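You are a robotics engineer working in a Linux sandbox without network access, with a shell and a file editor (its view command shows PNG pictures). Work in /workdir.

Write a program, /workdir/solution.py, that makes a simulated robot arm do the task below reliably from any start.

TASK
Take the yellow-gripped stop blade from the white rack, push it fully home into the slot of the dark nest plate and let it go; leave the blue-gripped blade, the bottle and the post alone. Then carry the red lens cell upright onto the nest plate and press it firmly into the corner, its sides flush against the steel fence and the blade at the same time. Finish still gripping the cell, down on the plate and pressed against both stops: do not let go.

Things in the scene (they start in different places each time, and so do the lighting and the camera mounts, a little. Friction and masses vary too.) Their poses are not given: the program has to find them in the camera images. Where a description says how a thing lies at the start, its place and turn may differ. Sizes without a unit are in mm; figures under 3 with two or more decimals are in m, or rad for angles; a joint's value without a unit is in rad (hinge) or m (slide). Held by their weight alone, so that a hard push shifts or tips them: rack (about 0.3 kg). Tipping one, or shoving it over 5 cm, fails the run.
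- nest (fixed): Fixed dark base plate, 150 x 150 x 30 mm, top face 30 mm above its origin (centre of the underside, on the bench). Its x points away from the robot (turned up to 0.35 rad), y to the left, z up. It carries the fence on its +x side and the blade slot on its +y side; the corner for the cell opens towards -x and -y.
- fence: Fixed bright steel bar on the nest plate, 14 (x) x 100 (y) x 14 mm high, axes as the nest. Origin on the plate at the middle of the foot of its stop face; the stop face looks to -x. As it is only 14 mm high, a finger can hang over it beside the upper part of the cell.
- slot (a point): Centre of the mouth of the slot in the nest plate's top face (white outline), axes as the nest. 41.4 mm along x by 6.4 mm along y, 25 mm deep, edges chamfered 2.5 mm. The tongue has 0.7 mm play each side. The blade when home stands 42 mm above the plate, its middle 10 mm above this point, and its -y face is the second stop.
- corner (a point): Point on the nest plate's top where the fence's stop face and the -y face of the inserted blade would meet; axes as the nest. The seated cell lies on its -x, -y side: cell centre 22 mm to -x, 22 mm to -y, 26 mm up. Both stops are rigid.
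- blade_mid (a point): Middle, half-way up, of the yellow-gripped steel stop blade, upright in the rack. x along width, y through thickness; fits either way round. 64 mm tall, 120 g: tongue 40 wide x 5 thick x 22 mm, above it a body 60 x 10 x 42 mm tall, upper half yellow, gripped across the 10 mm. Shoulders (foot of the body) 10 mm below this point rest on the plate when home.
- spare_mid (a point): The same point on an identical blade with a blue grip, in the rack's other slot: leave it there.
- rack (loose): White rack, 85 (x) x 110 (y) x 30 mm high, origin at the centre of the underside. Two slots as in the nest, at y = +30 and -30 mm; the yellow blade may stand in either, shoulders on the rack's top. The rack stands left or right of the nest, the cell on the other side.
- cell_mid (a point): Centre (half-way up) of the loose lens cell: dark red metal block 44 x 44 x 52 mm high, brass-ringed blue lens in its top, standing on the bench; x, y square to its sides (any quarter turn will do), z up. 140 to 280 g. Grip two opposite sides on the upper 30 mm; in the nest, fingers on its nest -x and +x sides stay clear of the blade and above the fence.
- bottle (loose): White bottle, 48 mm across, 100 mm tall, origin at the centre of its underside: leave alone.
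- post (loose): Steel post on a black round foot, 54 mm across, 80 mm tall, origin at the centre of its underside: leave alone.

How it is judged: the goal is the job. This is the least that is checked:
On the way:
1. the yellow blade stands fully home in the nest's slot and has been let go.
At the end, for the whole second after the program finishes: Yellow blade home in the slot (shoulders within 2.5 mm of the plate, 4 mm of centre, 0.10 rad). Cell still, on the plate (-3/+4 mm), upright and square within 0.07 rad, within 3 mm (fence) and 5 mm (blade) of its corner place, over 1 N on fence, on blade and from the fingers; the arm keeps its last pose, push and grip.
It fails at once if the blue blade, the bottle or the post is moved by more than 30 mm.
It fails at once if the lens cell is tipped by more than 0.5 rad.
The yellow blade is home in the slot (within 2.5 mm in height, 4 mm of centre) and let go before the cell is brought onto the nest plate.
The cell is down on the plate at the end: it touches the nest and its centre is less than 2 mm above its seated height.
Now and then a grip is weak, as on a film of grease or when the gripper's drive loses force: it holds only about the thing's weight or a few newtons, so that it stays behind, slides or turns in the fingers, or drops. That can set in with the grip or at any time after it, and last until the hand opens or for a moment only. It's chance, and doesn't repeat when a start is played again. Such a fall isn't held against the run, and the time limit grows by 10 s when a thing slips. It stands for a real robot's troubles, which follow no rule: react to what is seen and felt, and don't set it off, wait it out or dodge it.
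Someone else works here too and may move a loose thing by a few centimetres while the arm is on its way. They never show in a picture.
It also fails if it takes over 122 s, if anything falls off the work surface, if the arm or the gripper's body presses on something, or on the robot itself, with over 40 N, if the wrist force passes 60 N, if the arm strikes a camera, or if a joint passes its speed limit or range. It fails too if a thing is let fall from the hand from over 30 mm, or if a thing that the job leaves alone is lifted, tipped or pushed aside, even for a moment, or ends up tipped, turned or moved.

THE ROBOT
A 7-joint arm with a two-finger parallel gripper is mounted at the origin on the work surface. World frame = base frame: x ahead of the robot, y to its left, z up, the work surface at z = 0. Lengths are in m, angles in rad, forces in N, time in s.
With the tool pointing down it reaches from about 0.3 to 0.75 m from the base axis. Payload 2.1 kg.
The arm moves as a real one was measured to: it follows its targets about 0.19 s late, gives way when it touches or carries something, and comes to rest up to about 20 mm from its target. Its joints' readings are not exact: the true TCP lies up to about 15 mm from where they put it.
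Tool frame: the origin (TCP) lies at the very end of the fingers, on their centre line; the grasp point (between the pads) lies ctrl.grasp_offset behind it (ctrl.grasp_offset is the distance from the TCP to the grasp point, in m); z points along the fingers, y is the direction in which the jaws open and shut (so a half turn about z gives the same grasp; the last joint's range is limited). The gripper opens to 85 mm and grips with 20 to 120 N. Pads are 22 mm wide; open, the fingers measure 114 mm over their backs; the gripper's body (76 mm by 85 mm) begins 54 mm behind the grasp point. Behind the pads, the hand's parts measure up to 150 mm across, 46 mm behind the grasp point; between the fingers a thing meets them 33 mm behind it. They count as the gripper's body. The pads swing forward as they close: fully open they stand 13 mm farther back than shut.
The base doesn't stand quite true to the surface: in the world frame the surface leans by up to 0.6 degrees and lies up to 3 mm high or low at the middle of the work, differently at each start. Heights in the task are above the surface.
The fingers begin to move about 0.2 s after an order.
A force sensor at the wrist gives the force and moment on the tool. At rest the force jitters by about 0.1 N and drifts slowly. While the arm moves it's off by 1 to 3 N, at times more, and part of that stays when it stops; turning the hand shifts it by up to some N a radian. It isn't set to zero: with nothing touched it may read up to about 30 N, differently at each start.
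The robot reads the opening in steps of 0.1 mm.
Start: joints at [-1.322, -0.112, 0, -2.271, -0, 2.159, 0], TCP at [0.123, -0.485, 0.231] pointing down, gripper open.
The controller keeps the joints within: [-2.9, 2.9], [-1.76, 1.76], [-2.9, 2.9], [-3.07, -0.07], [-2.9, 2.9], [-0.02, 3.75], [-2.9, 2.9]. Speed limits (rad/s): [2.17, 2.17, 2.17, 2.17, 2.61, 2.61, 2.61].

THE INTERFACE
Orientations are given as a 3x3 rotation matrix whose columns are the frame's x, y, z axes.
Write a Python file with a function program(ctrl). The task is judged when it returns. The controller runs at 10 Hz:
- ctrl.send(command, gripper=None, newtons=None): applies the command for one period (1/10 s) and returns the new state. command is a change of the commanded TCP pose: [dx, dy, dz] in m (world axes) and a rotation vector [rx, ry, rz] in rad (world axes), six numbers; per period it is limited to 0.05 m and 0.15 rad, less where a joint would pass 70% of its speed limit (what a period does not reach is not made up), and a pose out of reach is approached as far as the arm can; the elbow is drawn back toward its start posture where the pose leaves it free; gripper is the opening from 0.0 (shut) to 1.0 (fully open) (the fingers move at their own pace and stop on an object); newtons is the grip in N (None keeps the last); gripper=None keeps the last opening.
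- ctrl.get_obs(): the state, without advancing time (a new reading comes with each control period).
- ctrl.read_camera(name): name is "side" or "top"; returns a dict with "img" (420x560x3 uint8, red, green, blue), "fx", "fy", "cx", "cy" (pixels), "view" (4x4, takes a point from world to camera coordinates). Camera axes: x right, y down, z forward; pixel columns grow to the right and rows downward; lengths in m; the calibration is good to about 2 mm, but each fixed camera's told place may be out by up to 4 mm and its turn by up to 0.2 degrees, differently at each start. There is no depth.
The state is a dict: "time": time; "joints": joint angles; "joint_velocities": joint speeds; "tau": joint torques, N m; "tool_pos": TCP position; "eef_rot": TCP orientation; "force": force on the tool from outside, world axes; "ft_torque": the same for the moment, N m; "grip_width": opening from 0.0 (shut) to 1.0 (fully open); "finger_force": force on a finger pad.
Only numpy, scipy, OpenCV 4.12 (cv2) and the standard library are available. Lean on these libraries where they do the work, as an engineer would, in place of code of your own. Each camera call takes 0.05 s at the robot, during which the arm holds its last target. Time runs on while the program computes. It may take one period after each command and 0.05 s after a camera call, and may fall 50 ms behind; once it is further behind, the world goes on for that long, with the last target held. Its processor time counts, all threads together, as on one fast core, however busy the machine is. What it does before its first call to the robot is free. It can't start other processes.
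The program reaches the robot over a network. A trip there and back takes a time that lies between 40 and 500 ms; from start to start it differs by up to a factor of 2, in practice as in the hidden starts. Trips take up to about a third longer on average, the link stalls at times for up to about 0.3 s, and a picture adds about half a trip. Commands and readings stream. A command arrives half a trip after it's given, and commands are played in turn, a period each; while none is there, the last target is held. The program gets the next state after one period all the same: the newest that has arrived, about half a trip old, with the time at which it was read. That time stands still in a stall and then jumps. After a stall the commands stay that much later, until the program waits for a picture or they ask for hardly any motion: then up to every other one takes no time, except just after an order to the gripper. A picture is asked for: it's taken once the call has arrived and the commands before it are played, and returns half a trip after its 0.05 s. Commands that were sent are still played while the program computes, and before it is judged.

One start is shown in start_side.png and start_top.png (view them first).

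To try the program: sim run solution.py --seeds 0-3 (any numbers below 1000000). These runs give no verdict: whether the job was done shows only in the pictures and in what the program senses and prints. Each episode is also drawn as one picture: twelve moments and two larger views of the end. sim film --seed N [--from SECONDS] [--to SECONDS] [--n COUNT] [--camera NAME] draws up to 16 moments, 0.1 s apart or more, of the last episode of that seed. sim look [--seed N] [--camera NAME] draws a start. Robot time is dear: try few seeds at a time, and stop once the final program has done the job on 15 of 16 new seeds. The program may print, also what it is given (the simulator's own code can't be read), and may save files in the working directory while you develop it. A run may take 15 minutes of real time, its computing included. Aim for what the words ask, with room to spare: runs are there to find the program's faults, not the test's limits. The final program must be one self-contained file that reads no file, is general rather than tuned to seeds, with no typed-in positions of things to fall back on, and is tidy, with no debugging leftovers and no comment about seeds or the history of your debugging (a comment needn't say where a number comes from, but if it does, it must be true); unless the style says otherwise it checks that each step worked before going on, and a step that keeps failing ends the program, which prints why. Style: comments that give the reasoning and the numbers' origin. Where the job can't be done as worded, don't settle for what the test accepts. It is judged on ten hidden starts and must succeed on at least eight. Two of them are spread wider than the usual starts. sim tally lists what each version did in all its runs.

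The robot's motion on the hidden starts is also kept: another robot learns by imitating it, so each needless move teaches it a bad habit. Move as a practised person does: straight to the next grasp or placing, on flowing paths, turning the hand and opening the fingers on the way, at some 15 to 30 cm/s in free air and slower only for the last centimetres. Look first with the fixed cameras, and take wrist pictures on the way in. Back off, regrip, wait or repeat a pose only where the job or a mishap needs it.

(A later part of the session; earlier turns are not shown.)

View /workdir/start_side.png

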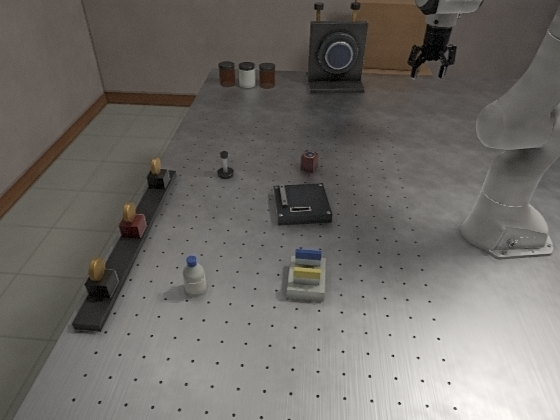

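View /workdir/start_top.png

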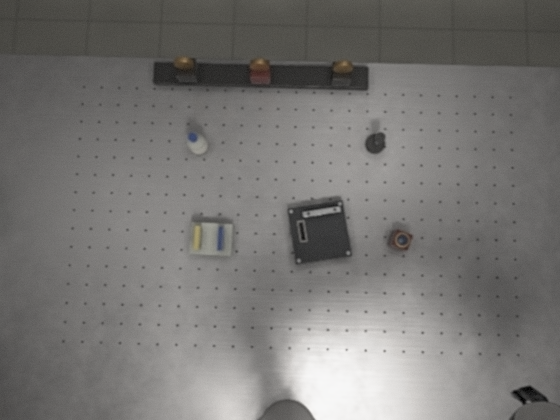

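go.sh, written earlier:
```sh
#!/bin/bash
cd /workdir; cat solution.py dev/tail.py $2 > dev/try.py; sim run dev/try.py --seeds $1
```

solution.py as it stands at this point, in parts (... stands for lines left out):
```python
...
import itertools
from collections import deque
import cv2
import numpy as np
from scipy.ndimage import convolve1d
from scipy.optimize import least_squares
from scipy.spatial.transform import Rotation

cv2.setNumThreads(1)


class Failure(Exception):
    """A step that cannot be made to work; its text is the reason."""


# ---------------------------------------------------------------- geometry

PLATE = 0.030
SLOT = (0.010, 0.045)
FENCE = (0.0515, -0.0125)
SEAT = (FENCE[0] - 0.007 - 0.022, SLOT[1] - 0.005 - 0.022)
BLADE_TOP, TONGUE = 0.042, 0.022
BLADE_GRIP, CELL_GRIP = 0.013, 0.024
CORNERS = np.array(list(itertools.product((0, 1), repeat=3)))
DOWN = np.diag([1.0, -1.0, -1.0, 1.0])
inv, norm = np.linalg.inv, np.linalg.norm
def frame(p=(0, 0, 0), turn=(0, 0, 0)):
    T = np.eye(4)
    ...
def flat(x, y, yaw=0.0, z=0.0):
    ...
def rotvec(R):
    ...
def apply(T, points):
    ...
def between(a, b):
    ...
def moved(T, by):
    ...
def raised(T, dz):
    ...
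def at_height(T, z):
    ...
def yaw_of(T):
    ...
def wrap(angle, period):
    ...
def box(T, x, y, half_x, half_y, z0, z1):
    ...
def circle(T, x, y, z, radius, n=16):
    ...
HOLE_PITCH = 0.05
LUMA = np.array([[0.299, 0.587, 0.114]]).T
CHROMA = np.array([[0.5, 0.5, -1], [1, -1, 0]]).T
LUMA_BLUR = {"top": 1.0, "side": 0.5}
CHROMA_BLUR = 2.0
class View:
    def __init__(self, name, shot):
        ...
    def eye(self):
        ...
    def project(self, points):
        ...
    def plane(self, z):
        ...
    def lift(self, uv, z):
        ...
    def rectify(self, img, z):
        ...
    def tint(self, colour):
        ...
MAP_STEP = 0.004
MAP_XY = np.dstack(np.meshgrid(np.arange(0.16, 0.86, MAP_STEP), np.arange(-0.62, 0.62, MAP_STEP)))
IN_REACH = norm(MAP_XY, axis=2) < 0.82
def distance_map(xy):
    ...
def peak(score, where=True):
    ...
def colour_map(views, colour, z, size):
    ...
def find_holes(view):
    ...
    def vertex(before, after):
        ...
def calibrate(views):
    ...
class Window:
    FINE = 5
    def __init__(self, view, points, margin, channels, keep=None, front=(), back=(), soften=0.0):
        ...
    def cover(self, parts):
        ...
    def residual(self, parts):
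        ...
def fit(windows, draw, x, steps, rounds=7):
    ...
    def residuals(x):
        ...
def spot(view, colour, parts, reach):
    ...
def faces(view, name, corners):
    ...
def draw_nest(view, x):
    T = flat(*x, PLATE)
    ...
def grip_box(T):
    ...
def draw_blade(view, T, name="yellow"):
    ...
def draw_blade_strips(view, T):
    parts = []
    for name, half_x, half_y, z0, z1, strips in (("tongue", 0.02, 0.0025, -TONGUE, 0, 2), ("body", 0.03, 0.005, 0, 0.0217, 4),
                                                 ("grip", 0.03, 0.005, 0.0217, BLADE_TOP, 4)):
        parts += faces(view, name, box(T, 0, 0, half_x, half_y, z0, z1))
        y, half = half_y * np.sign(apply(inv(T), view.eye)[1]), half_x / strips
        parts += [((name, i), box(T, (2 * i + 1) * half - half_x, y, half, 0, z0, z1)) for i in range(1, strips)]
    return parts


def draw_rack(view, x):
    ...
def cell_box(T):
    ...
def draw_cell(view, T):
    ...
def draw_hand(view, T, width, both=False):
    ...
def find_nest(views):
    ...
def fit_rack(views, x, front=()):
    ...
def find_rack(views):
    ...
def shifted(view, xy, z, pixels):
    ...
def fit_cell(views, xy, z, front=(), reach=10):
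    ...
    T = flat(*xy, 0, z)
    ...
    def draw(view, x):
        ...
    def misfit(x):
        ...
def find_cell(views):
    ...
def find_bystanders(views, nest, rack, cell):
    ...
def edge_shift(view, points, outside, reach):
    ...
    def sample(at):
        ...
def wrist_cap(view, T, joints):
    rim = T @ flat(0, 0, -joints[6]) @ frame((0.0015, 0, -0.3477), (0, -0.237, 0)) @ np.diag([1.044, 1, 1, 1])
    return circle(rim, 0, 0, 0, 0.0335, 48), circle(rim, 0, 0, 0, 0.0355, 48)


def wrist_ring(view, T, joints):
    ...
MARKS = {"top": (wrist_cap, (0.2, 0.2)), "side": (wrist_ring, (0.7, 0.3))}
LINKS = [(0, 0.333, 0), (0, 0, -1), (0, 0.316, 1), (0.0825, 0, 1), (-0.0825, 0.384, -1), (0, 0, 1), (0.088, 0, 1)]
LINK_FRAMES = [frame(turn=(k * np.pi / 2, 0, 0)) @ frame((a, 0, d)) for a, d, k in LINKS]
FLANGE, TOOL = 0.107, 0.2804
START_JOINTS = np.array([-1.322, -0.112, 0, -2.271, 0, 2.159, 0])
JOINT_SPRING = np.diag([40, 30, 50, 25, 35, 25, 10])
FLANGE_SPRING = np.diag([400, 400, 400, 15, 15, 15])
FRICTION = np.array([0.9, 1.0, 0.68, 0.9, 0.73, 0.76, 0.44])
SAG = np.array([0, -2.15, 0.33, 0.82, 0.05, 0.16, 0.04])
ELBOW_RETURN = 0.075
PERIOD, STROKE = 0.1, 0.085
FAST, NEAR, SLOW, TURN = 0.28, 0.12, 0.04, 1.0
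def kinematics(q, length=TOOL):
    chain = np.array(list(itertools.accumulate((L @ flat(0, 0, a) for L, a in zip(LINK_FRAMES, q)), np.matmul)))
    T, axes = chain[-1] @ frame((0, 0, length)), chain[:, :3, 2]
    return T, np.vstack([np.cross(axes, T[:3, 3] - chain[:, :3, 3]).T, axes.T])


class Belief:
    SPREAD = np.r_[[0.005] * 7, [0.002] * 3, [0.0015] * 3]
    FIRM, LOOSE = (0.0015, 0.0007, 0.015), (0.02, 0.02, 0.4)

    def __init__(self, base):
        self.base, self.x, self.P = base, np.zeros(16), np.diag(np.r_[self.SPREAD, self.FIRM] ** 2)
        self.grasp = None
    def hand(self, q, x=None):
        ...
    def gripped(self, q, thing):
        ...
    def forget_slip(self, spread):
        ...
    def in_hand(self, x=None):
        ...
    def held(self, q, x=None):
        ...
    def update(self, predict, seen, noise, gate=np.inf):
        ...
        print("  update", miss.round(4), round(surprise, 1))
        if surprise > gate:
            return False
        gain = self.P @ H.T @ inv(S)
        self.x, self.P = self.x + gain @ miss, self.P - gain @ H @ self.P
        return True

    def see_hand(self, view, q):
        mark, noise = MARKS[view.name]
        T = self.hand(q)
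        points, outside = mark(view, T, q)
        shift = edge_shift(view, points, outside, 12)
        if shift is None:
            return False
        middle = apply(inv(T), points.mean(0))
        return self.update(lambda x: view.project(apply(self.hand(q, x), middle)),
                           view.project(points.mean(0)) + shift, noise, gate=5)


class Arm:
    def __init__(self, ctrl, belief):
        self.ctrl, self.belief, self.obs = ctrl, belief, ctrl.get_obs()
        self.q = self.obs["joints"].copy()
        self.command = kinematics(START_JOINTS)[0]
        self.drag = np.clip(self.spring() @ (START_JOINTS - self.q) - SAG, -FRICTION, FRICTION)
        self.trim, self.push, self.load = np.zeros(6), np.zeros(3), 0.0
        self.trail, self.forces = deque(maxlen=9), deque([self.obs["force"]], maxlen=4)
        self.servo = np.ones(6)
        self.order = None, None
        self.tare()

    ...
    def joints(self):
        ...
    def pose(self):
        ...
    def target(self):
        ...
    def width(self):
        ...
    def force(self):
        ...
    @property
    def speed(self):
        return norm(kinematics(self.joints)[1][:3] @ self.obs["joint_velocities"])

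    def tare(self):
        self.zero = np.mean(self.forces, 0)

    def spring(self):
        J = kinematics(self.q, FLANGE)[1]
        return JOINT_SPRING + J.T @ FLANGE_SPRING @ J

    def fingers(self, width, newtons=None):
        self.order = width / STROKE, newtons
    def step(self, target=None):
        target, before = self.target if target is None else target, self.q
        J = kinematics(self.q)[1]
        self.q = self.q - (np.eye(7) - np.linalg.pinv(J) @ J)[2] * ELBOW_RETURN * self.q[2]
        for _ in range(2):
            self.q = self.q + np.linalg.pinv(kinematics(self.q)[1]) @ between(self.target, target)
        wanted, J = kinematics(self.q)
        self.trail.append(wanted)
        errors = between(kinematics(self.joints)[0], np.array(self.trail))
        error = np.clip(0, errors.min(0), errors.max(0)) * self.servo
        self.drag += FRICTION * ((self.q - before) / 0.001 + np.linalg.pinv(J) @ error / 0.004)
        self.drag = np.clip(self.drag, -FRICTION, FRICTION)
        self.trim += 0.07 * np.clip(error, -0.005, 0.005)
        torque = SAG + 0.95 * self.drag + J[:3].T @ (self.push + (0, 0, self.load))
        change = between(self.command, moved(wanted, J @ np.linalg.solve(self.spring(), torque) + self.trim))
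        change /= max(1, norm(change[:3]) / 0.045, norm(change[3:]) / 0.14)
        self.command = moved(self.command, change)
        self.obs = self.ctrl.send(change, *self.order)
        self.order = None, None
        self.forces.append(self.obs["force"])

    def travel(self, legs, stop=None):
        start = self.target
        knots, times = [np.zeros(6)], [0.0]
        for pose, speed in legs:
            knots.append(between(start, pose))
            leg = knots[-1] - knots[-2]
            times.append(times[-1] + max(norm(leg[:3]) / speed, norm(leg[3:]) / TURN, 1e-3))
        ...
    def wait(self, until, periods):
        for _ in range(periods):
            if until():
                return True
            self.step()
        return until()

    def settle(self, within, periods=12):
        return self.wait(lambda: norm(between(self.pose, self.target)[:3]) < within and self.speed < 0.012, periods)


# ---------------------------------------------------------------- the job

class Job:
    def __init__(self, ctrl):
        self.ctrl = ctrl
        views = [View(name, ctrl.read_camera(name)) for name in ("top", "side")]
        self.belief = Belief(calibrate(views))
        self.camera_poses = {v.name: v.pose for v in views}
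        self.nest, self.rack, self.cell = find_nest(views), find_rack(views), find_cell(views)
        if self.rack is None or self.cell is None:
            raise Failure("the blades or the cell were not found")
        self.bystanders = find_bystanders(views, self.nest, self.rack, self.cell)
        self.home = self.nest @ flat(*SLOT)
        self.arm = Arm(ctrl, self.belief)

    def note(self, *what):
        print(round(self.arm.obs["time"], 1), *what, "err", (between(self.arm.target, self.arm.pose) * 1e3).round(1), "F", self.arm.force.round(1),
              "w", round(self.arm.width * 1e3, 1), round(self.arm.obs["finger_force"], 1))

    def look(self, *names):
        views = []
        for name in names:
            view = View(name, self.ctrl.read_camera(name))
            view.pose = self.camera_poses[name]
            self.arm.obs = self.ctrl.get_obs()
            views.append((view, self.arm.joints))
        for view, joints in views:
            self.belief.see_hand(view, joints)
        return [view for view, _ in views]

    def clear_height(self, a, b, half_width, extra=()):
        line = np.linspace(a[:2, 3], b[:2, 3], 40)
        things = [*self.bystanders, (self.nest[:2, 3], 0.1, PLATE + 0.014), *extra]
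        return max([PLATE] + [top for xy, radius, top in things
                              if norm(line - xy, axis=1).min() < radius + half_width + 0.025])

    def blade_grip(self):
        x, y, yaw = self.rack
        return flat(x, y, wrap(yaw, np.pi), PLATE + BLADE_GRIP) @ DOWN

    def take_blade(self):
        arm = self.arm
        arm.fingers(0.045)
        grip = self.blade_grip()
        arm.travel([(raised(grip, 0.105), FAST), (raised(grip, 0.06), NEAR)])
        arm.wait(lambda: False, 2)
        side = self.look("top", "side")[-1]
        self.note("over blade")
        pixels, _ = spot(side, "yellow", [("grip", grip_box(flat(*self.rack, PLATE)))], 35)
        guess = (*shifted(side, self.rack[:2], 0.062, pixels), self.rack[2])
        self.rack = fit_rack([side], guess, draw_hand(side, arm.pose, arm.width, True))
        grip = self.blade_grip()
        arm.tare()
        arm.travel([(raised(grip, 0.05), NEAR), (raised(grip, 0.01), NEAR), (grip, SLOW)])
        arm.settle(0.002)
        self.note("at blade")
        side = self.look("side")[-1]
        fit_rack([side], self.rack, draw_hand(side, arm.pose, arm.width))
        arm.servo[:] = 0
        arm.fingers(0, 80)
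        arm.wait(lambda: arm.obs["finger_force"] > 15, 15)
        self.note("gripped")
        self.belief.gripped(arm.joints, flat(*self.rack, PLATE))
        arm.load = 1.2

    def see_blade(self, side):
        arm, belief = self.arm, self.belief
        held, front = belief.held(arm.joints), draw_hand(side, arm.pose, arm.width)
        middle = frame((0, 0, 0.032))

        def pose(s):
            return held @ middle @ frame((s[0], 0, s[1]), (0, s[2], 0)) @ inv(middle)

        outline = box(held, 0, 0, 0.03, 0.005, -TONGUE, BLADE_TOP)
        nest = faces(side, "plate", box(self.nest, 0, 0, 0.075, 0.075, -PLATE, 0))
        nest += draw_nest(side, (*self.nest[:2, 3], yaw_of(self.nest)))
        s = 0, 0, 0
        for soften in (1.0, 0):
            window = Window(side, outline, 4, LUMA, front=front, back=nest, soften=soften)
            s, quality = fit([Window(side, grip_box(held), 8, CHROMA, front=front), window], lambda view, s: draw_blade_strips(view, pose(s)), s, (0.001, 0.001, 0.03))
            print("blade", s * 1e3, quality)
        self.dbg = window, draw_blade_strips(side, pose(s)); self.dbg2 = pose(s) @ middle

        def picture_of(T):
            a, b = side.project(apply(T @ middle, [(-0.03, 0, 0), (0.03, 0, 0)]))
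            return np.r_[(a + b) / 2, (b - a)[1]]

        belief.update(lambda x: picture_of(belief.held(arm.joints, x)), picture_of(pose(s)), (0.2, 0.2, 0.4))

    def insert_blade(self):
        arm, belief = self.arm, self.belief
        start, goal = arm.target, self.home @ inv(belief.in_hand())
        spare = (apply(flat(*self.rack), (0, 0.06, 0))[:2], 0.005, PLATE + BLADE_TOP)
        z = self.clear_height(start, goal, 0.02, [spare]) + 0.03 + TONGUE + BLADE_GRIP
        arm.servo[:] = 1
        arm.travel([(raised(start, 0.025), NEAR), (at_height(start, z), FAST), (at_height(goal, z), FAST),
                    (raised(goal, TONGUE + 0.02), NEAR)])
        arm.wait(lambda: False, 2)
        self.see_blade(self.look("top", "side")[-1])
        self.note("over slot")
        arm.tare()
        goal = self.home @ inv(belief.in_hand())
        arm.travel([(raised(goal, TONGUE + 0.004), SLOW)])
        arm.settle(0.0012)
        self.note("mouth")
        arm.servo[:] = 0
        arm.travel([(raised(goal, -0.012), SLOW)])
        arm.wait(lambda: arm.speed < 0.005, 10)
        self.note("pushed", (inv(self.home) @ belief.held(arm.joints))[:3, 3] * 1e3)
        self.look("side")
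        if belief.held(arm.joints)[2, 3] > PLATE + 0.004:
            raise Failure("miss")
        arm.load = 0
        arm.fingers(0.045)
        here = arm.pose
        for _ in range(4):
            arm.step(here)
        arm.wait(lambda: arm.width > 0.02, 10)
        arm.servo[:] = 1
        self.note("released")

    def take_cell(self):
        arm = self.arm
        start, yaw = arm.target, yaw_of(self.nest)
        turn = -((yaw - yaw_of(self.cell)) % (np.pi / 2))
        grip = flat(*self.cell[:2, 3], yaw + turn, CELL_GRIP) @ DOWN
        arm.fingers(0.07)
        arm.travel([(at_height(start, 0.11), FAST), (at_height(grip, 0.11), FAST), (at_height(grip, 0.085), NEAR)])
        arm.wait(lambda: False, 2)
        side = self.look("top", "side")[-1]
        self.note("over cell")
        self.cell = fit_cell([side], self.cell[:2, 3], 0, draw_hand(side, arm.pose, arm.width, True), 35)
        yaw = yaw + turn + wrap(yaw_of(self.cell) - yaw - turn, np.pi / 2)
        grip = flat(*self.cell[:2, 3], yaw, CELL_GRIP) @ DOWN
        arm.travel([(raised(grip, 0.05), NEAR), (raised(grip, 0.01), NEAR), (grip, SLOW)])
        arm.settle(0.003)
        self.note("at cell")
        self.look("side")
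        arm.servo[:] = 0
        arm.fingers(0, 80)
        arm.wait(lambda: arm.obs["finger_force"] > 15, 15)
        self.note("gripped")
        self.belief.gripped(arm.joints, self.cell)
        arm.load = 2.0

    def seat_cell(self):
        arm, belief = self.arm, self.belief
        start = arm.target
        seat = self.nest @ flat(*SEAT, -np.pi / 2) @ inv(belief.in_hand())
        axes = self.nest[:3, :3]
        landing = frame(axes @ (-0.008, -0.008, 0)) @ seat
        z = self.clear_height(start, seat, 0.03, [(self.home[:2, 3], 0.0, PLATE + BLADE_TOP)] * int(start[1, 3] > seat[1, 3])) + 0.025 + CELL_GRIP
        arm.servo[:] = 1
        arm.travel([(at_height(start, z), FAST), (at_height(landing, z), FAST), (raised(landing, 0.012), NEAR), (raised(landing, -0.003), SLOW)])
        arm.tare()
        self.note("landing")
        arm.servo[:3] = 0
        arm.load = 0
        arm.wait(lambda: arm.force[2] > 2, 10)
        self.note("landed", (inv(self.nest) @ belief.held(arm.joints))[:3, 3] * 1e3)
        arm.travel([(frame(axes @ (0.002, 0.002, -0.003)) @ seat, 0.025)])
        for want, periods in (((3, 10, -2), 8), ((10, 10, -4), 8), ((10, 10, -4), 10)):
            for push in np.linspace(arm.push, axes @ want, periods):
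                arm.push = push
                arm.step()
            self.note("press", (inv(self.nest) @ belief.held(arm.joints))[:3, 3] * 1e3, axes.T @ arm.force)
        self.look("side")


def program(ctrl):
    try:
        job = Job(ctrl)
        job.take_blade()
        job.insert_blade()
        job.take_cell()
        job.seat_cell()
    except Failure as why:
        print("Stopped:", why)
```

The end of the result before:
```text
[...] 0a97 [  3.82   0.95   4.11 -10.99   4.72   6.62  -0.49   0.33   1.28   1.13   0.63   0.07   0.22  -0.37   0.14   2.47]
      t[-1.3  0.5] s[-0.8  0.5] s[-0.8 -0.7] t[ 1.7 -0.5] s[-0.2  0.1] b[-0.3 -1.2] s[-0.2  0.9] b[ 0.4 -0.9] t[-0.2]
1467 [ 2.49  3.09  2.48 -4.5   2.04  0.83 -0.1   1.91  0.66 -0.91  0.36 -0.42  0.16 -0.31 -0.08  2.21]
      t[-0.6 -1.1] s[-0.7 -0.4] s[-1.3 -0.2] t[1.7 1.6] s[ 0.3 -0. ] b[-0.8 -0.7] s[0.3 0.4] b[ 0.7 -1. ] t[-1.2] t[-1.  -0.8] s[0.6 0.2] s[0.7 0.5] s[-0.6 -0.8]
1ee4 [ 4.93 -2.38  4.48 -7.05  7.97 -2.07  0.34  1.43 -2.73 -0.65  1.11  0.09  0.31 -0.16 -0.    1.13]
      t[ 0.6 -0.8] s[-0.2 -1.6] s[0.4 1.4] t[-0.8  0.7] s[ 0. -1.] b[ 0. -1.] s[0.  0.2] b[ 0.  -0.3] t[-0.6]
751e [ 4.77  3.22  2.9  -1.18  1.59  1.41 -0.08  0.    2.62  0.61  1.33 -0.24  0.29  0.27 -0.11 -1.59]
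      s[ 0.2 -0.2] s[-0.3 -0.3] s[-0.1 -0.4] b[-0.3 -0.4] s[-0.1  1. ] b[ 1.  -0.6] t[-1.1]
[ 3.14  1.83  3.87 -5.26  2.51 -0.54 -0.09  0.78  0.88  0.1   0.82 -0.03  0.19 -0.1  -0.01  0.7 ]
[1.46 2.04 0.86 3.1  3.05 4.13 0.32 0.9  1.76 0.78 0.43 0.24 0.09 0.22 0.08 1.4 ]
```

```bash
cd /workdir; python3 - <<'E'
s=open('solution.py').read()
s=s.replace("frame((0.0015, 0, -0.3477)","frame((-0.0003, 0.0032, -0.3507)").replace("-0.1788","-0.1812")
s=s.replace('''class Failure(Exception):
    """A step that cannot be made to work; its text is the reason."""
''','''class Failure(Exception):
    """The job cannot go on; the text is the reason."""


class Mishap(Exception):
    """A step went wrong and is worth another try; the text is the reason."""
''')
s=s.replace('''(("tongue", 0.02, 0.0025, -TONGUE, 0, 2),''','''(("tongue", 0.02, 0.0025, -np.clip(T[2, 3] - PLATE, 0.001, TONGUE), 0, 2),''')
s=s.replace("SPREAD = np.r_[[0.005] * 7","SPREAD = np.r_[[0.006] * 7")
s=s.replace("FIRM, LOOSE = (0.0015, 0.0007, 0.015)","FIRM, LOOSE = (0.001, 0.0005, 0.01)")
s=s.replace('''    def see_hand(self, view, q):
        mark, noise = MARKS[view.name]
''','''    def see_hand(self, view, q, q_rate):
        mark, noise = MARKS[view.name]
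''')
s=s.replace('''        return self.update(lambda x: view.project(apply(self.hand(q, x), middle)),
                           view.project(points.mean(0)) + shift, noise, gate=5)''','''        expected = view.project(points.mean(0))
        smear = view.project(apply(self.hand(q + 0.1 * q_rate), middle)) - expected
        return self.update(lambda x: view.project(apply(self.hand(q, x), middle)),
                           expected + shift, np.hypot(noise, smear), gate=5)''')
s=s.replace("deque(maxlen=9)","deque(maxlen=10)")
s=s.replace('''        self.trim += 0.07 * np.clip(error, -0.005, 0.005)
''','''        if norm(errors[0, :3] - errors[-1, :3]) < 0.06:
            self.trim += 0.07 * np.clip(error, -0.004, 0.004)
''')
s=s.replace('''    def spring(self):''','''    def follow_zero(self):
        self.zero = self.zero + 0.25 * np.clip(self.obs["force"] - self.zero, -1.5, 1.5)

    def spring(self):''')
s=s.replace('''        self.forces.append(self.obs["force"])

''','''        self.forces.append(self.obs["force"])
        if self.obs["time"] > 118:
            raise Failure("out of time")

    def relax(self):
        self.push = np.zeros(3)
        self.step(self.pose)

''')
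a=s.index("    def settle(");s=s[:a]+'''
# ---------------------------------------------------------------- the job

class Job:
    def __init__(self, ctrl):
        self.ctrl = ctrl
        views = [View(name, ctrl.read_camera(name)) for name in ("top", "side")]
        self.belief = Belief(calibrate(views))
        self.camera_poses = {v.name: v.pose for v in views}
        self.nest, self.rack, self.cell = find_nest(views), find_rack(views), find_cell(views)
        if self.rack is None or self.cell is None:
            raise Failure("the blades or the cell were not found")
        self.bystanders = find_bystanders(views, self.nest, self.rack, self.cell)
        self.home = self.nest @ flat(*SLOT)
        self.arm = Arm(ctrl, self.belief)

    def note(self, *what):
        print(round(self.arm.obs["time"], 1), *what, "err", (between(self.arm.target, self.arm.pose) * 1e3).round(1), "F", self.arm.force.round(1),
              "w", round(self.arm.width * 1e3, 1), round(self.arm.obs["finger_force"], 1))

    def look(self, *names):
        arm, views = self.arm, []
        for name in names:
            view = View(name, self.ctrl.read_camera(name))
            view.pose, arm.obs = self.camera_poses[name], self.ctrl.get_obs()
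            self.belief.see_hand(view, arm.joints, arm.obs["joint_velocities"])
            views.append(view)
        arm.forces.extend([arm.obs["force"]] * 4)
        return views

    def hand_outline(self, view, both=True):
        return draw_hand(view, self.arm.pose, self.arm.width, both)

    def held(self, origin):
        return (inv(origin) @ self.belief.held(self.arm.joints))[:3, 3]

    def clear_height(self, a, b, half_width, extra=()):
        line = np.linspace(a[:2, 3], b[:2, 3], 40)
        things = [*self.bystanders, (self.nest[:2, 3], 0.1, PLATE + 0.014), *extra]
        return max([PLATE] + [top for xy, radius, top in things
                              if norm(line - xy, axis=1).min() < radius + half_width + 0.025])

    def cross(self, goal, z):
        start = at_height(self.arm.target, max(z, self.arm.target[2, 3]))
        end = at_height(goal, z)
        middle = moved(start, between(start, end) / 2)
        middle[:2, 3] *= max(1, min(0.42, norm(end[:2, 3])) / norm(middle[:2, 3]))
        return [(start, FAST), (middle, FAST), (end, FAST)]

    def bumped(self):
        self.arm.follow_zero()
        return norm(self.arm.force) > 9

    def move_freely(self, legs):
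        self.arm.servo[:] = 1
        if not self.arm.travel(legs, self.bumped):
            self.arm.relax()
            raise Mishap("the hand met something on its way")

    def close_on(self, thing, width):
        arm = self.arm
        arm.servo[:] = 0
        arm.fingers(0, 80)
        arm.wait(lambda: arm.obs["finger_force"] > 40 or arm.width < width - 0.005, 16)
        self.note("gripped")
        if not self.holds(width) or arm.obs["finger_force"] < 40:
            raise Mishap("the fingers did not get a firm hold")
        self.belief.gripped(arm.joints, thing)
        self.width = width

    def holds(self, width):
        return abs(self.arm.width - width + 0.001) < 0.003

    def let_go(self, width):
        arm = self.arm
        arm.servo[:], arm.load = 0, 0
        arm.fingers(width)
        arm.relax()
        before = arm.width
        if not arm.wait(lambda: arm.width > min(before + 0.004, width - 0.002), 20):
            raise Failure("the fingers do not open")

    def repeat(self, step, recover, what):
        for tries_left in range(4, -1, -1):
            try:
                return step()
            except Mishap as mishap:
                self.note(f"Mishap while {what}: {mishap}")
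                if not tries_left:
                    raise Failure(f"{what} keeps failing: {mishap}")
                recover()

    # ------------------------------------------------------------ blade

    def blade_grip(self):
        x, y, yaw = self.rack
        return flat(x, y, wrap(yaw, np.pi), PLATE + BLADE_GRIP) @ DOWN

    def sight_rack(self, side, both):
        pixels, _ = spot(side, "yellow", [("grip", grip_box(flat(*self.rack, PLATE)))], 35)
        guess = (*shifted(side, self.rack[:2], 0.062, pixels), self.rack[2])
        return fit_rack([side], guess, self.hand_outline(side, both))

    def take_blade(self):
        arm = self.arm
        arm.fingers(0.045)
        grip = self.blade_grip()
        self.move_freely(self.cross(grip, 0.145) + [(raised(grip, 0.065), NEAR)])
        arm.wait(lambda: False, 2)
        seen = self.sight_rack(self.look("top", "side")[1], True)
        self.note("over blade")
        if seen is None:
            raise Mishap("the yellow blade is not in the rack")
        if norm(seen[:2] - self.rack[:2]) > 0.004 or abs(seen[2] - self.rack[2]) > 0.06:
            print("RACK MOVED", seen - self.rack)
            self.rack = seen
        grip = self.blade_grip()
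        self.move_freely([(raised(grip, 0.055), NEAR), (raised(grip, 0.008), NEAR), (grip, SLOW)])
        seen = self.sight_rack(self.look("side")[0], False)
        self.note("at blade")
        if norm(arm.force) > 6 or seen is not None and norm(seen[:2] - self.rack[:2]) > 0.01:
            raise Mishap("the rack has been moved")
        self.close_on(flat(*self.rack, PLATE), 0.01)
        arm.load = 1.2

    def see_blade(self, side):
        arm, belief = self.arm, self.belief
        held, front = belief.held(arm.joints), self.hand_outline(side, False)
        middle = frame((0, 0, 0.032))

        def pose(s):
            return held @ middle @ frame((s[0], 0, s[1]), (0, s[2], 0)) @ inv(middle)

        def picture_of(T):
            a, b = side.project(apply(T @ middle, [(-0.03, 0, 0), (0.03, 0, 0)]))
            return np.r_[(a + b) / 2, (b - a)[1]]

        def draw(view, s):
            return draw_blade_strips(view, pose(s))

        wide = Window(side, grip_box(held), 16, CHROMA, front=front)
        starts = [(0, z, turn) for z in np.arange(-0.018, 0.025, 0.006) for turn in (0, -0.3, 0.3)]
        s = min(starts, key=lambda s: wide.residual([("grip", grip_box(pose(s)))]).var())
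        s, quality = fit([wide], lambda view, s: draw_blade(view, pose(s)), s, (0.002, 0.002, 0.05), 4)
        if quality < 0.6:
            raise Mishap("the blade is not between the fingers")
        nest = faces(side, "plate", box(self.nest, 0, 0, 0.075, 0.075, -PLATE, 0))
        nest += draw_nest(side, (*self.nest[:2, 3], yaw_of(self.nest)))
        outline = box(pose(s), 0, 0, 0.03, 0.005, -TONGUE, BLADE_TOP)
        for soften in (1.0, 0):
            windows = [Window(side, grip_box(pose(s)), 8, CHROMA, front=front),
                       Window(side, outline, 4, LUMA, front=front, back=nest, soften=soften)]
            s, quality = fit(windows, draw, s, (0.001, 0.001, 0.03), 4)
        print("blade", s * 1e3, quality)
        self.dbg = windows[1], draw(side, s); self.dbg2 = pose(s) @ middle
        sighting = (lambda x: picture_of(belief.held(arm.joints, x))), picture_of(pose(s)), (0.3, 0.3, 0.5)
        if not belief.update(*sighting, gate=4):
            print("BLADE SLIPPED")
            belief.forget_slip(belief.LOOSE)
            belief.update(*sighting)

    def blade_goal(self, height=0.0, x=0.0, y=0.0):
        goal = self.home @ frame((x, y, height)) @ inv(self.belief.in_hand())
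        return at_height(goal, max(goal[2, 3], PLATE + 0.003))

    def carry_blade(self):
        arm = self.arm
        start, goal = arm.target, self.blade_goal(TONGUE + 0.018)
        z = max(self.clear_height(start, goal, 0.02), PLATE + BLADE_TOP) + 0.025 + TONGUE + BLADE_GRIP
        arm.servo[:] = 1
        if not arm.travel([(raised(start, 0.035), NEAR)] + self.cross(goal, z) + [(goal, NEAR)],
                          lambda: self.bumped() or not self.holds(self.width)):
            arm.relax()
            raise Mishap("the blade met something" if self.holds(self.width) else "the blade slid out of the fingers")
        arm.wait(lambda: False, 2)
        self.see_blade(self.look("top", "side")[1])
        self.note("over slot")
        arm.tare()

    def push_blade(self, legs):
        arm = self.arm

        def watch():
            if (arm.target @ self.belief.in_hand())[2, 3] < PLATE + TONGUE:
                arm.servo[:] = 0
            return arm.force[2] > 12 or not self.holds(self.width)

        arm.servo[2] = 0
        arm.travel(legs + [(self.blade_goal(-0.01), 0.05)], watch)
        arm.wait(lambda: False, 2)
        side = self.look("side")[0]
        self.note("pushed", self.held(self.home) * 1e3)
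        if not self.holds(self.width):
            raise Mishap("the blade slid out of the fingers")
        if abs(self.held(self.home)[2] - TONGUE) < 0.003 and arm.force[2] > 5:
            self.belief.update(lambda x: self.belief.held(arm.joints, x)[2:3, 3], np.array([PLATE + TONGUE]), [0.0008])
        self.see_blade(side)
        self.note("seen", self.held(self.home) * 1e3)
        return self.held(self.home)[2]

    def feel_for_slot(self, tries):
        arm = self.arm
        height = self.held(self.home)[2] - 0.006
        way = -np.sign(self.held(self.home)[1])
        x, reach = (0, 0.003, -0.003, 0)[tries], 0.004 + 0.001 * tries
        arm.step(raised(arm.pose, -0.006))
        arm.servo[:] = 1, 1, 0, 1, 1, 1
        sweep = [(self.blade_goal(height, x, y), 0.008) for y in (0, way * reach, -way * reach)]
        arm.travel(sweep, lambda: self.held(self.home)[2] < height + 0.003)
        arm.servo[:] = 0
        arm.step(raised(arm.pose, -0.004))

    def insert_blade(self):
        arm = self.arm
        height = self.push_blade([(self.blade_goal(TONGUE + 0.009), SLOW), (self.blade_goal(TONGUE - 0.004), 0.025)])
        for tries in range(4):
            if height < 0.002:
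                break
            if height > TONGUE - 0.006:
                self.feel_for_slot(tries)
            else:
                self.let_go(0.025)
                arm.travel([(self.home @ frame((0, 0, height / 2 + BLADE_GRIP)) @ DOWN, SLOW)])
                self.close_on(raised(self.home, height / 2), 0.01)
                self.belief.forget_slip(self.belief.LOOSE)
            height = self.push_blade([])
        if height >= 0.002:
            raise Failure("the blade does not go home in the slot")
        self.belief.update(lambda x: (inv(self.home) @ self.belief.held(arm.joints, x))[:2, 3], np.zeros(2), (0.001, 0.001))
        self.let_go(0.045)
        self.note("released")

    def place_blade(self):
        self.take_blade()
        self.carry_blade()
        self.insert_blade()

    def recover_blade(self):
        self.let_go(0.045)

    # ------------------------------------------------------------ cell

    def cell_grip(self, yaw):
        yaw += wrap(yaw_of(self.cell) - yaw, np.pi / 2)
        return flat(*self.cell[:2, 3], yaw, self.cell[2, 3] + CELL_GRIP) @ DOWN

    def best_cell_grip(self):
        def merit(grip):
            tips = apply(inv(self.nest) @ grip, [(x, y, 0) for x in (-0.011, 0.011) for y in (-0.05, 0.05)])
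            gaps = [abs(tips[:, :2]).max(1).min() - 0.075] * int(self.cell[2, 3] == 0)
            knuckles = apply(grip, [(0, -0.06, 0), (0, 0.06, 0)])[:, :2]
            gaps += [norm(knuckles - xy, axis=1).min() - radius - 0.02 for xy, radius, _ in self.bystanders]
            last_joint = np.arctan2(grip[1, 3], grip[0, 3]) - yaw_of(grip)
            return 200 * min(gaps + [0.012]) - abs(last_joint)

        return max((self.cell_grip(yaw_of(self.nest) + turn) for turn in (-np.pi / 4, np.pi / 4)), key=merit)

    def take_cell(self):
        arm = self.arm
        arm.fingers(0.07)
        grip = self.best_cell_grip()
        z = max(self.clear_height(arm.target, grip, 0.045), PLATE + BLADE_TOP, self.cell[2, 3] + 0.054) + 0.03
        self.move_freely(self.cross(grip, z) + [(raised(grip, 0.06), NEAR)])
        side = self.look("side")[0]
        self.note("over cell")
        seen = fit_cell([side], self.cell[:2, 3], self.cell[2, 3], self.hand_outline(side), 35)
        if seen is None:
            raise Mishap("the cell is not where it was")
        if norm(between(self.cell, seen)[:3]) > 0.005:
            print("CELL MOVED", between(self.cell, seen))
            self.cell = seen
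            grip = self.cell_grip(yaw_of(grip))
        self.move_freely([(raised(grip, 0.05), NEAR), (raised(grip, 0.008), NEAR), (grip, SLOW)])
        side = self.look("side")[0]
        self.note("at cell")
        seen = fit_cell([side], self.cell[:2, 3], self.cell[2, 3], self.hand_outline(side), 25)
        if norm(arm.force) > 6 or seen is not None and norm(between(self.cell, seen)[:3]) > 0.012:
            raise Mishap("the cell has been moved")
        self.close_on(self.cell, 0.044)
        arm.load = 2.0

    def cell_goal(self, x, y, z):
        turn = np.copysign(np.pi / 2, yaw_of(inv(self.nest) @ self.arm.target))
        return self.nest @ flat(SEAT[0] + x, SEAT[1] + y, turn, z) @ inv(self.belief.in_hand())

    def carry_cell(self):
        arm = self.arm
        start, above = arm.target, self.cell_goal(-0.012, -0.018, 0)
        blade = [(self.home[:2, 3], 0.02, PLATE + BLADE_TOP)] if self.held(self.home)[1] > -0.03 else []
        z = self.clear_height(start, above, 0.03, blade) + 0.025 + CELL_GRIP

        def watch():
            gap = self.held(self.nest)[2]
            if gap > 0.004 or norm(self.held(self.nest)[:2] - SEAT) > 0.04:
                arm.follow_zero()
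            return norm(arm.force) > 7 or not self.holds(self.width)

        arm.servo[:] = 1
        legs = [(self.cell_goal(-0.007, -0.008, 0.01), NEAR), (self.cell_goal(-0.006, -0.006, -0.003), SLOW)]
        arrived = arm.travel(self.cross(above, z) + legs, watch)
        arm.servo[:], arm.load = 0, 0
        if arrived:
            arm.wait(lambda: watch() or arm.force[2] > 1.5, 8)
        self.note("landed", (self.held(self.nest) - (*SEAT, 0)) * 1e3)
        if not self.holds(self.width):
            arm.relax()
            raise Mishap("the cell slid out of the fingers")

    def press_cell(self):
        arm, axes = self.arm, self.nest[:3, :3]

        def offset():
            return self.held(self.nest) - (*SEAT, 0)

        arm.servo[:] = 0
        arm.travel([(self.cell_goal(0.002, 0.002, -0.002), 0.025)])
        first, firm = np.array([3, 10, -2]), np.array([10, 10, -4])
        wants = [*np.linspace((0, 0, 0), first, 5), *[first] * 2, *np.linspace(first, firm, 5), *[firm] * 30]
        extra, good = np.zeros(3), 0
        for i, want in enumerate(wants):
            miss = firm + axes.T @ arm.force
            if i > 17:
                extra = np.clip(extra + 0.12 * miss, -6, 6)
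            arm.push = axes @ (want + extra)
            arm.step()
            if offset()[1] > 0.005 or offset()[2] < -0.004 or not self.holds(self.width):
                break
            good = good + 1 if abs(miss).max() < 2.5 and arm.speed < 0.003 else 0
            if good >= 5:
                break
        self.note("press", offset() * 1e3, axes.T @ arm.force, extra)
        if good < 5 or (abs(offset()) > (0.003, 0.0035, 0.0016)).any():
            raise Mishap("the cell does not sit in the corner as it should")

    def regrip_cell(self):
        arm = self.arm
        grip = self.nest @ flat(*SEAT, np.copysign(np.pi / 2, yaw_of(inv(self.nest) @ arm.target)))
        self.let_go(0.056)
        arm.servo[:] = 1
        arm.travel([(raised(grip, CELL_GRIP) @ DOWN, SLOW)])
        arm.wait(lambda: arm.speed < 0.005, 8)
        arm.tare()
        self.close_on(grip, 0.044)

    def fetch_cell(self):
        self.take_cell()
        self.carry_cell()

    def recover_cell(self):
        self.let_go(0.07)


def program(ctrl):
    try:
        job = Job(ctrl)
        job.repeat(job.place_blade, job.recover_blade, "placing the blade")
        job.repeat(job.fetch_cell, job.recover_cell, "fetching the cell")
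        job.repeat(job.press_cell, job.regrip_cell, "seating the cell")
        print("Done: the blade is home and the cell is pressed into the corner.")
    except (Failure, Mishap) as why:
        print("Stopped:", why)
'''
open('solution.py','w').write(s)
t=open('dev/tail.py').read()
t=t.replace("    key=","    _Rec(ctrl).read_camera('side')\n    key=")
open('dev/tail.py','w').write(t)
E
mkdir -p data/old; cp data/run_* data/old/; dev/go.sh 1-3
```

```text
seed 1: ran (40.72 s, 1.0 s of it while the program computed)
  peaks (forces smoothed over 0.04 s; joint_speed as a share of its limit): {'wrist_N': 17.98, 'joint_speed': 0.33}
  printed:
    nest [0.614 0.071 0.317] 0.9056527114713778
    rack [ 0.577 -0.294 -0.048] 0.9864336763253079
    cell [ 0.378  0.283 -0.086] 0.9897557990885921
    bystanders [0.692 0.248] 0.26876086 [ 0.748 -0.236] 0.4352913
      update [-4.084  0.849] 1.7
      update [-0.37   0.052] 0.4
    rack [ 0.575 -0.293 -0.058] 0.9977290146441514
    4.9 over blade err [ 1.2 -0.1 -1.6 -0.5  1.2  0.6] F [-0.5 -0.2  0.1] w 45.0 0.0
      update [0.098 0.264] 0.6
    rack [ 0.574 -0.296 -0.06 ] 0.9294300724684066
    6.8 at blade err [-1.3  1.1 -1.9  1.5  2.5  0.6] F [ 0.3 -0.2  0.1] w 45.0 0.0
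    7.6 gripped err [-0.7 -0.9 -1.6 -0.6 -0.5 -0.3] F [-0.2 -0.9 -0.4] w 8.9 79.1
      update [-0.321 -0.17 ] 0.6
      update [ 0.08 -0.09] 0.2
    blade [-1.446 -2.094  2.379] 0.9834428330750191
      update [0.616 0.573 0.045] 1.4
    11.8 over slot err [ 1.2 -0.8  0.2 -0.8 -1.  -0.2] F [-0.3 -0.7 -0.3] w 9.3 45.1
      update [-0.206 -0.293] 0.8
    14.6 pushed [ 2.159 -1.051 17.955] err [ 2.2 -0.3 26.7 -0.  -8.4 -0.1] F [-5.  -0.6 18.4] w 9.0 82.2
    blade [-0.563  2.002 33.771] 0.9835025334825263
      update [ 0.202 -0.65   0.621] 2.1
    14.6 seen [ 1.783 -1.822 18.112] err [ 2.2 -0.3 26.7 -0.1 -8.4 -0.2] F [-5.  -0.6 18.4] w 9.0 82.2
      update [-0.086 -0.007] 0.1
    19.2 pushed [-0.137 -2.785 -2.834] err [ 0.7 -2.7  5.8 -1.5 -2.1 -1.2] F [-0.2 -0.9  3.8] w 9.0 80.1
    blade [-0.695 -0.258 44.634] 0.9858671394137288
      update [0.284 0.035 0.799] 1.7
    19.2 seen [-0.438 -2.666 -2.834] err [ 0.7 -2.7  5.8 -1.5 -2.1 -1.2] F [-0.2 -0.9  3.8] w 9.0 80.1
      update [0.    0.003] 1.9
    20.0 released err [-0.8 -0.4 -0.1 -0.8  3.   0.1] F [0.2 0.  1.3] w 29.6 0.0
      update [-0.47  -0.667] 1.7
    22.5 over cell err [-1.9 -0.4  1.3 -1.3  3.1  2.9] F [ 0.6 -0.1 -0. ] w 70.0 0.0
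    cell [ 0.378  0.283 -0.087] 0.988592107289151
      update [-0.543  0.106] 0.7
    24.4 at cell err [0.7 0.2 1.2 0.  3.9 1.1] F [-0.1  0.3 -0. ] w 70.0 0.0
    cell [0.378 0.282 1.464] 0.8761832493655412
    25.3 gripped err [1.6 1.  2.4 0.8 2.7 1.2] F [-3.1 -0.  10.8] w 42.5 84.6
    28.4 landed [-7.3   -5.942  2.684] err [-1.2 -0.3  5.7 -0.7  2.4  2.5] F [-1.8  0.3  6.6] w 42.3 88.3
    33.1 press [1.086 0.315 2.849] [-10.943  -9.745   6.211] [-3.211  0.615  6.   ] err [-0.3 -1.8  4.9 -2.9  0.1 -2.7] F [ -7.4 -12.7   6.2] w 42.3 87.1
    33.1 Mishap while seating the cell: the cell does not sit in the corner as it should err [-0.3 -1.8  4.9 -2.9  0.1 -2.7] F [ -7.4 -12.7   6.2] w 42.3 87.1
    35.7 gripped err [ 0.1 -0.   1.7  0.9 -1.   0.7] F [ 0.2  0.2 -1.1] w 42.5 84.9
    38.6 press [ 0.974  1.464 -0.391] [-10.35   -9.511   5.152] [-0.167  0.172  0.42 ] err [-0.8 -0.8  1.6 -1.1  0.4 -2.6] F [ -6.9 -12.3   5.2] w 42.5 86.0
    Done: the blade is home and the cell is pressed into the corner.
    KEY cba10515
seed 2: ran (34.26 s, 1.08 s of it while the program computed)
  peaks (forces smoothed over 0.04 s; joint_speed as a share of its limit): {'wrist_N': 17.13, 'joint_speed': 0.56}; upsets: ['cell was moved 19 mm at 21.8 s']
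  printed:
    nest [ 0.625  0.02  -0.286] 0.8755509494819225
    rack [ 0.585 -0.199  2.868] 0.9829118643288758
    cell [0.529 0.31  0.238] 0.9914589140262661
    bystanders [0.74  0.288] 0.24696366 [ 0.784 -0.232] 0.4468465
      update [-3.191 -2.554] 1.6
      update [-0.143  1.241] 1.0
    rack [ 0.585 -0.199  2.922] 0.9909961847498066
    5.2 over blade err [ 1.3 -0.1 -2.   0.1  2.8  0.5] F [-0.2 -0.3 -0. ] w 45.0 0.0
      update [0.02  0.181] 0.4
    rack [ 0.585 -0.203  2.676] 0.9176437275636109
    7.0 at blade err [-0.2 -0.2 -0.4 -0.5 -0.4  0.2] F [ 0.1 -0.2  0.2] w 45.0 0.0
    7.9 gripped err [ 0.1 -0.7 -0.4 -0.4 -0.6 -0.2] F [-0.4 -0.8 -0.3] w 8.7 79.4
      update [-0.071 -0.468] 1.0
      update [-0.06  -0.154] 0.4
    blade [ -0.276  -1.173 -10.617] 0.9877070926402104
      update [ 0.105  0.384 -0.196] 0.8
    11.7 over slot err [ 0.4 -0.5 -0.3 -1.1 -1.7 -0.2] F [-0.  -0.5 -0.1] w 8.7 79.4
      update [-0.042 -0.386] 1.0
    14.6 pushed [ 4.178  1.666 21.034] err [  4.2   0.4  30.9   0.9 -15.3  -0.8] F [-3.2 -0.1 17.6] w 8.7 82.0
      update [0.001] 1.0
    blade [ 1.081  0.132 -0.419] 0.9888573026027715
      update [-0.372 -0.153 -0.004] 1.0
    14.6 seen [ 4.457  1.942 21.414] err [  4.2   0.4  30.9   1.  -15.3  -0.8] F [-3.2 -0.1 17.6] w 8.7 82.0
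      update [-0.057 -0.066] 0.2
    19.5 pushed [ 0.436 -1.529 -0.162] err [-0.1 -1.5  9.8 -3.2 -4.4  2.1] F [-0.5  0.1  4.9] w 8.7 80.2
    blade [-0.687 -1.058  3.074] 0.9896875803117886
      update [0.242 0.377 0.05 ] 1.3
    19.5 seen [ 0.066 -1.179 -0.193] err [-0.1 -1.5  9.8 -3.2 -4.4  2.1] F [-0.5  0.1  4.9] w 8.7 80.2
      update [-0.     0.001] 0.9
    20.3 released err [-0.8 -0.5 -0.3 -2.6  2.2  1.5] F [0.1 0.4 1.4] w 19.5 0.0
      update [-0.177 -0.366] 1.0
    22.9 over cell err [ -3.   -0.1  -0.4  -1.1   4.5 -12.4] F [ 0.2  0.1 -0.6] w 70.0 0.0
    cell [0.546 0.301 0.241] 0.9881029424530606
    CELL MOVED [ 0.017 -0.009  0.     0.     0.     0.003]
      update [-0.28  -0.188] 0.6
    24.9 at cell err [-0.6  0.   0.1  1.5  2.1 -0. ] F [0.2 0.1 0. ] w 70.0 0.0
    cell [0.546 0.3   0.259] 0.9050401136984071
    25.8 gripped err [ 0.7  1.1  1.5  3.3 -0.4 -0.1] F [-0.   0.3 -0.8] w 42.7 83.7
    28.9 landed [-8.849 -7.8   -0.998] err [-3.1 -0.9  2.  -0.5  5.5 -0.4] F [-1.3  1.   3. ] w 42.7 84.9
    32.3 press [ 1.587 -1.292 -0.832] [ -9.138 -11.123   5.454] [ 0.454 -0.544  0.709] err [-1.2 -3.   1.2 -0.5  5.7 -1.2] F [-11.9  -8.1   5.5] w 42.7 84.5
    Done: the blade is home and the cell is pressed into the corner.
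    KEY 82c8105c
seed 3: ran (37.13 s, 0.83 s of it while the program computed)
  peaks (forces smoothed over 0.04 s; joint_speed as a share of its limit): {'wrist_N': 16.11, 'joint_speed': 0.36}; upsets: ['cell was moved 25 mm at 10.7 s']
  printed:
    nest [0.478 0.035 0.058] 0.8657246959409235
    rack [ 0.48  -0.267 -0.192] 0.9683906365018558
    cell [0.403 0.347 1.202] 0.9898306418848332
    bystanders [0.78  0.244] 0.21882655 [ 0.752 -0.208] 0.44835687
      update [-2.052 -0.429] 0.7
      update [ 0.049 -0.635] 0.5
    rack [ 0.48  -0.266 -0.2  ] 0.9974331749884349
    5.2 over blade err [ 0.8  0.1  0.2 -1.   0.2  0.8] F [-0.9 -0.2  0. ] w 45.0 0.0
      update [0.83  0.211] 1.1
    rack [ 0.484 -0.269 -0.116] 0.91356791428339
    7.1 at blade err [ 1.1  0.1  0.   2.6 -1.   1.1] F [-0.  -0.2 -0.1] w 45.0 0.0
    8.0 gripped err [ 1.  -0.7 -0.   0.8 -0.1  0.2] F [-0.  -2.3 -1.9] w 8.7 79.1
      update [ 0.134 -0.083] 0.2
      update [ 0.607 -0.026] 0.7
    blade [ -1.888  -0.67  -37.447] 0.9639608407107225
      update [ 0.747  0.253 -0.719] 1.8
    12.2 over slot err [ 0.8 -0.2  0.1  0.4 -0.3 -0. ] F [ 0.1 -0.5 -0.3] w 8.7 79.0
      update [ 0.402 -0.22 ] 0.8
    15.3 pushed [ 0.977 -0.475  0.155] err [ 1.  -0.4 10.  -1.3 -4.1  1.2] F [-6.6 -1.1 12.5] w 8.7 80.7
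    blade [  0.125  -1.229 -83.224] 0.9726638934858446
      update [-0.091  0.373 -1.522] 3.0
    15.3 seen [ 1.229 -0.078  0.06 ] err [ 1.  -0.3 10.  -1.3 -4.1  1.3] F [-6.6 -1.1 12.5] w 8.7 80.7
      update [-0.001  0.   ] 1.1
    16.0 released err [-0.1 -0.1  0.2  0.1  0.5 -0. ] F [-0.7 -0.2  1.8] w 13.5 0.0
      update [ 1.445 -0.166] 1.7
    18.9 over cell err [-0.  -1.  -0.8 -0.5  3.3 -1.7] F [ 0.1 -0.3 -0.1] w 70.0 0.0
    cell [0.39  0.368 1.206] 0.9883350558598627
    CELL MOVED [-0.013  0.022  0.     0.     0.     0.004]
      update [ 0.49  -0.068] 0.6
    21.0 at cell err [ 0.5 -0.   0.   1.   2.6 -1.3] F [0.3 0.1 0.1] w 70.0 0.0
    cell [0.39  0.368 1.208] 0.9754884289602278
    21.9 gripped err [ 1.6  0.6  1.3  1.2 -1.  -0.8] F [ 0.5  0.4 -0.9] w 42.7 84.2
    25.5 landed [-7.08  -6.4   -2.162] err [-0.9 -0.5  0.8 -0.2  4.5  2. ] F [-0.3 -0.2  1.9] w 42.7 84.9
    30.3 press [ 0.869  0.056 -1.906] [-10.369  -9.989   4.651] [-2.316 -0.608  6.   ] err [-0.9 -1.9  0.1 -2.5  5.5 -1.2] F [ -9.8 -10.6   4.7] w 42.7 85.3
    30.3 Mishap while seating the cell: the cell does not sit in the corner as it should err [-0.9 -1.9  0.1 -2.5  5.5 -1.2] F [ -9.8 -10.6   4.7] w 42.7 85.3
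    32.3 gripped err [ 0.4  0.3  1.3  2.8  0.5 -1.4] F [ 0.2  0.2 -0.8] w 42.5 85.1
    35.1 press [ 0.949  1.204 -0.593] [-11.124 -10.027   5.612] [-0.253 -0.027  0.407] err [-1.  -0.9  1.4  1.6  0.4  0.5] F [-10.5 -10.7   5.6] w 42.5 86.2
    Done: the blade is home and the cell is pressed into the corner.
    KEY 0c1d3898
seed 1 drawn, picture: /workdir/pics/film_25_1.png
seed 2 drawn, picture: /workdir/pics/film_25_2.png
seed 3 drawn, picture: /workdir/pics/film_25_3.png
3 run
```

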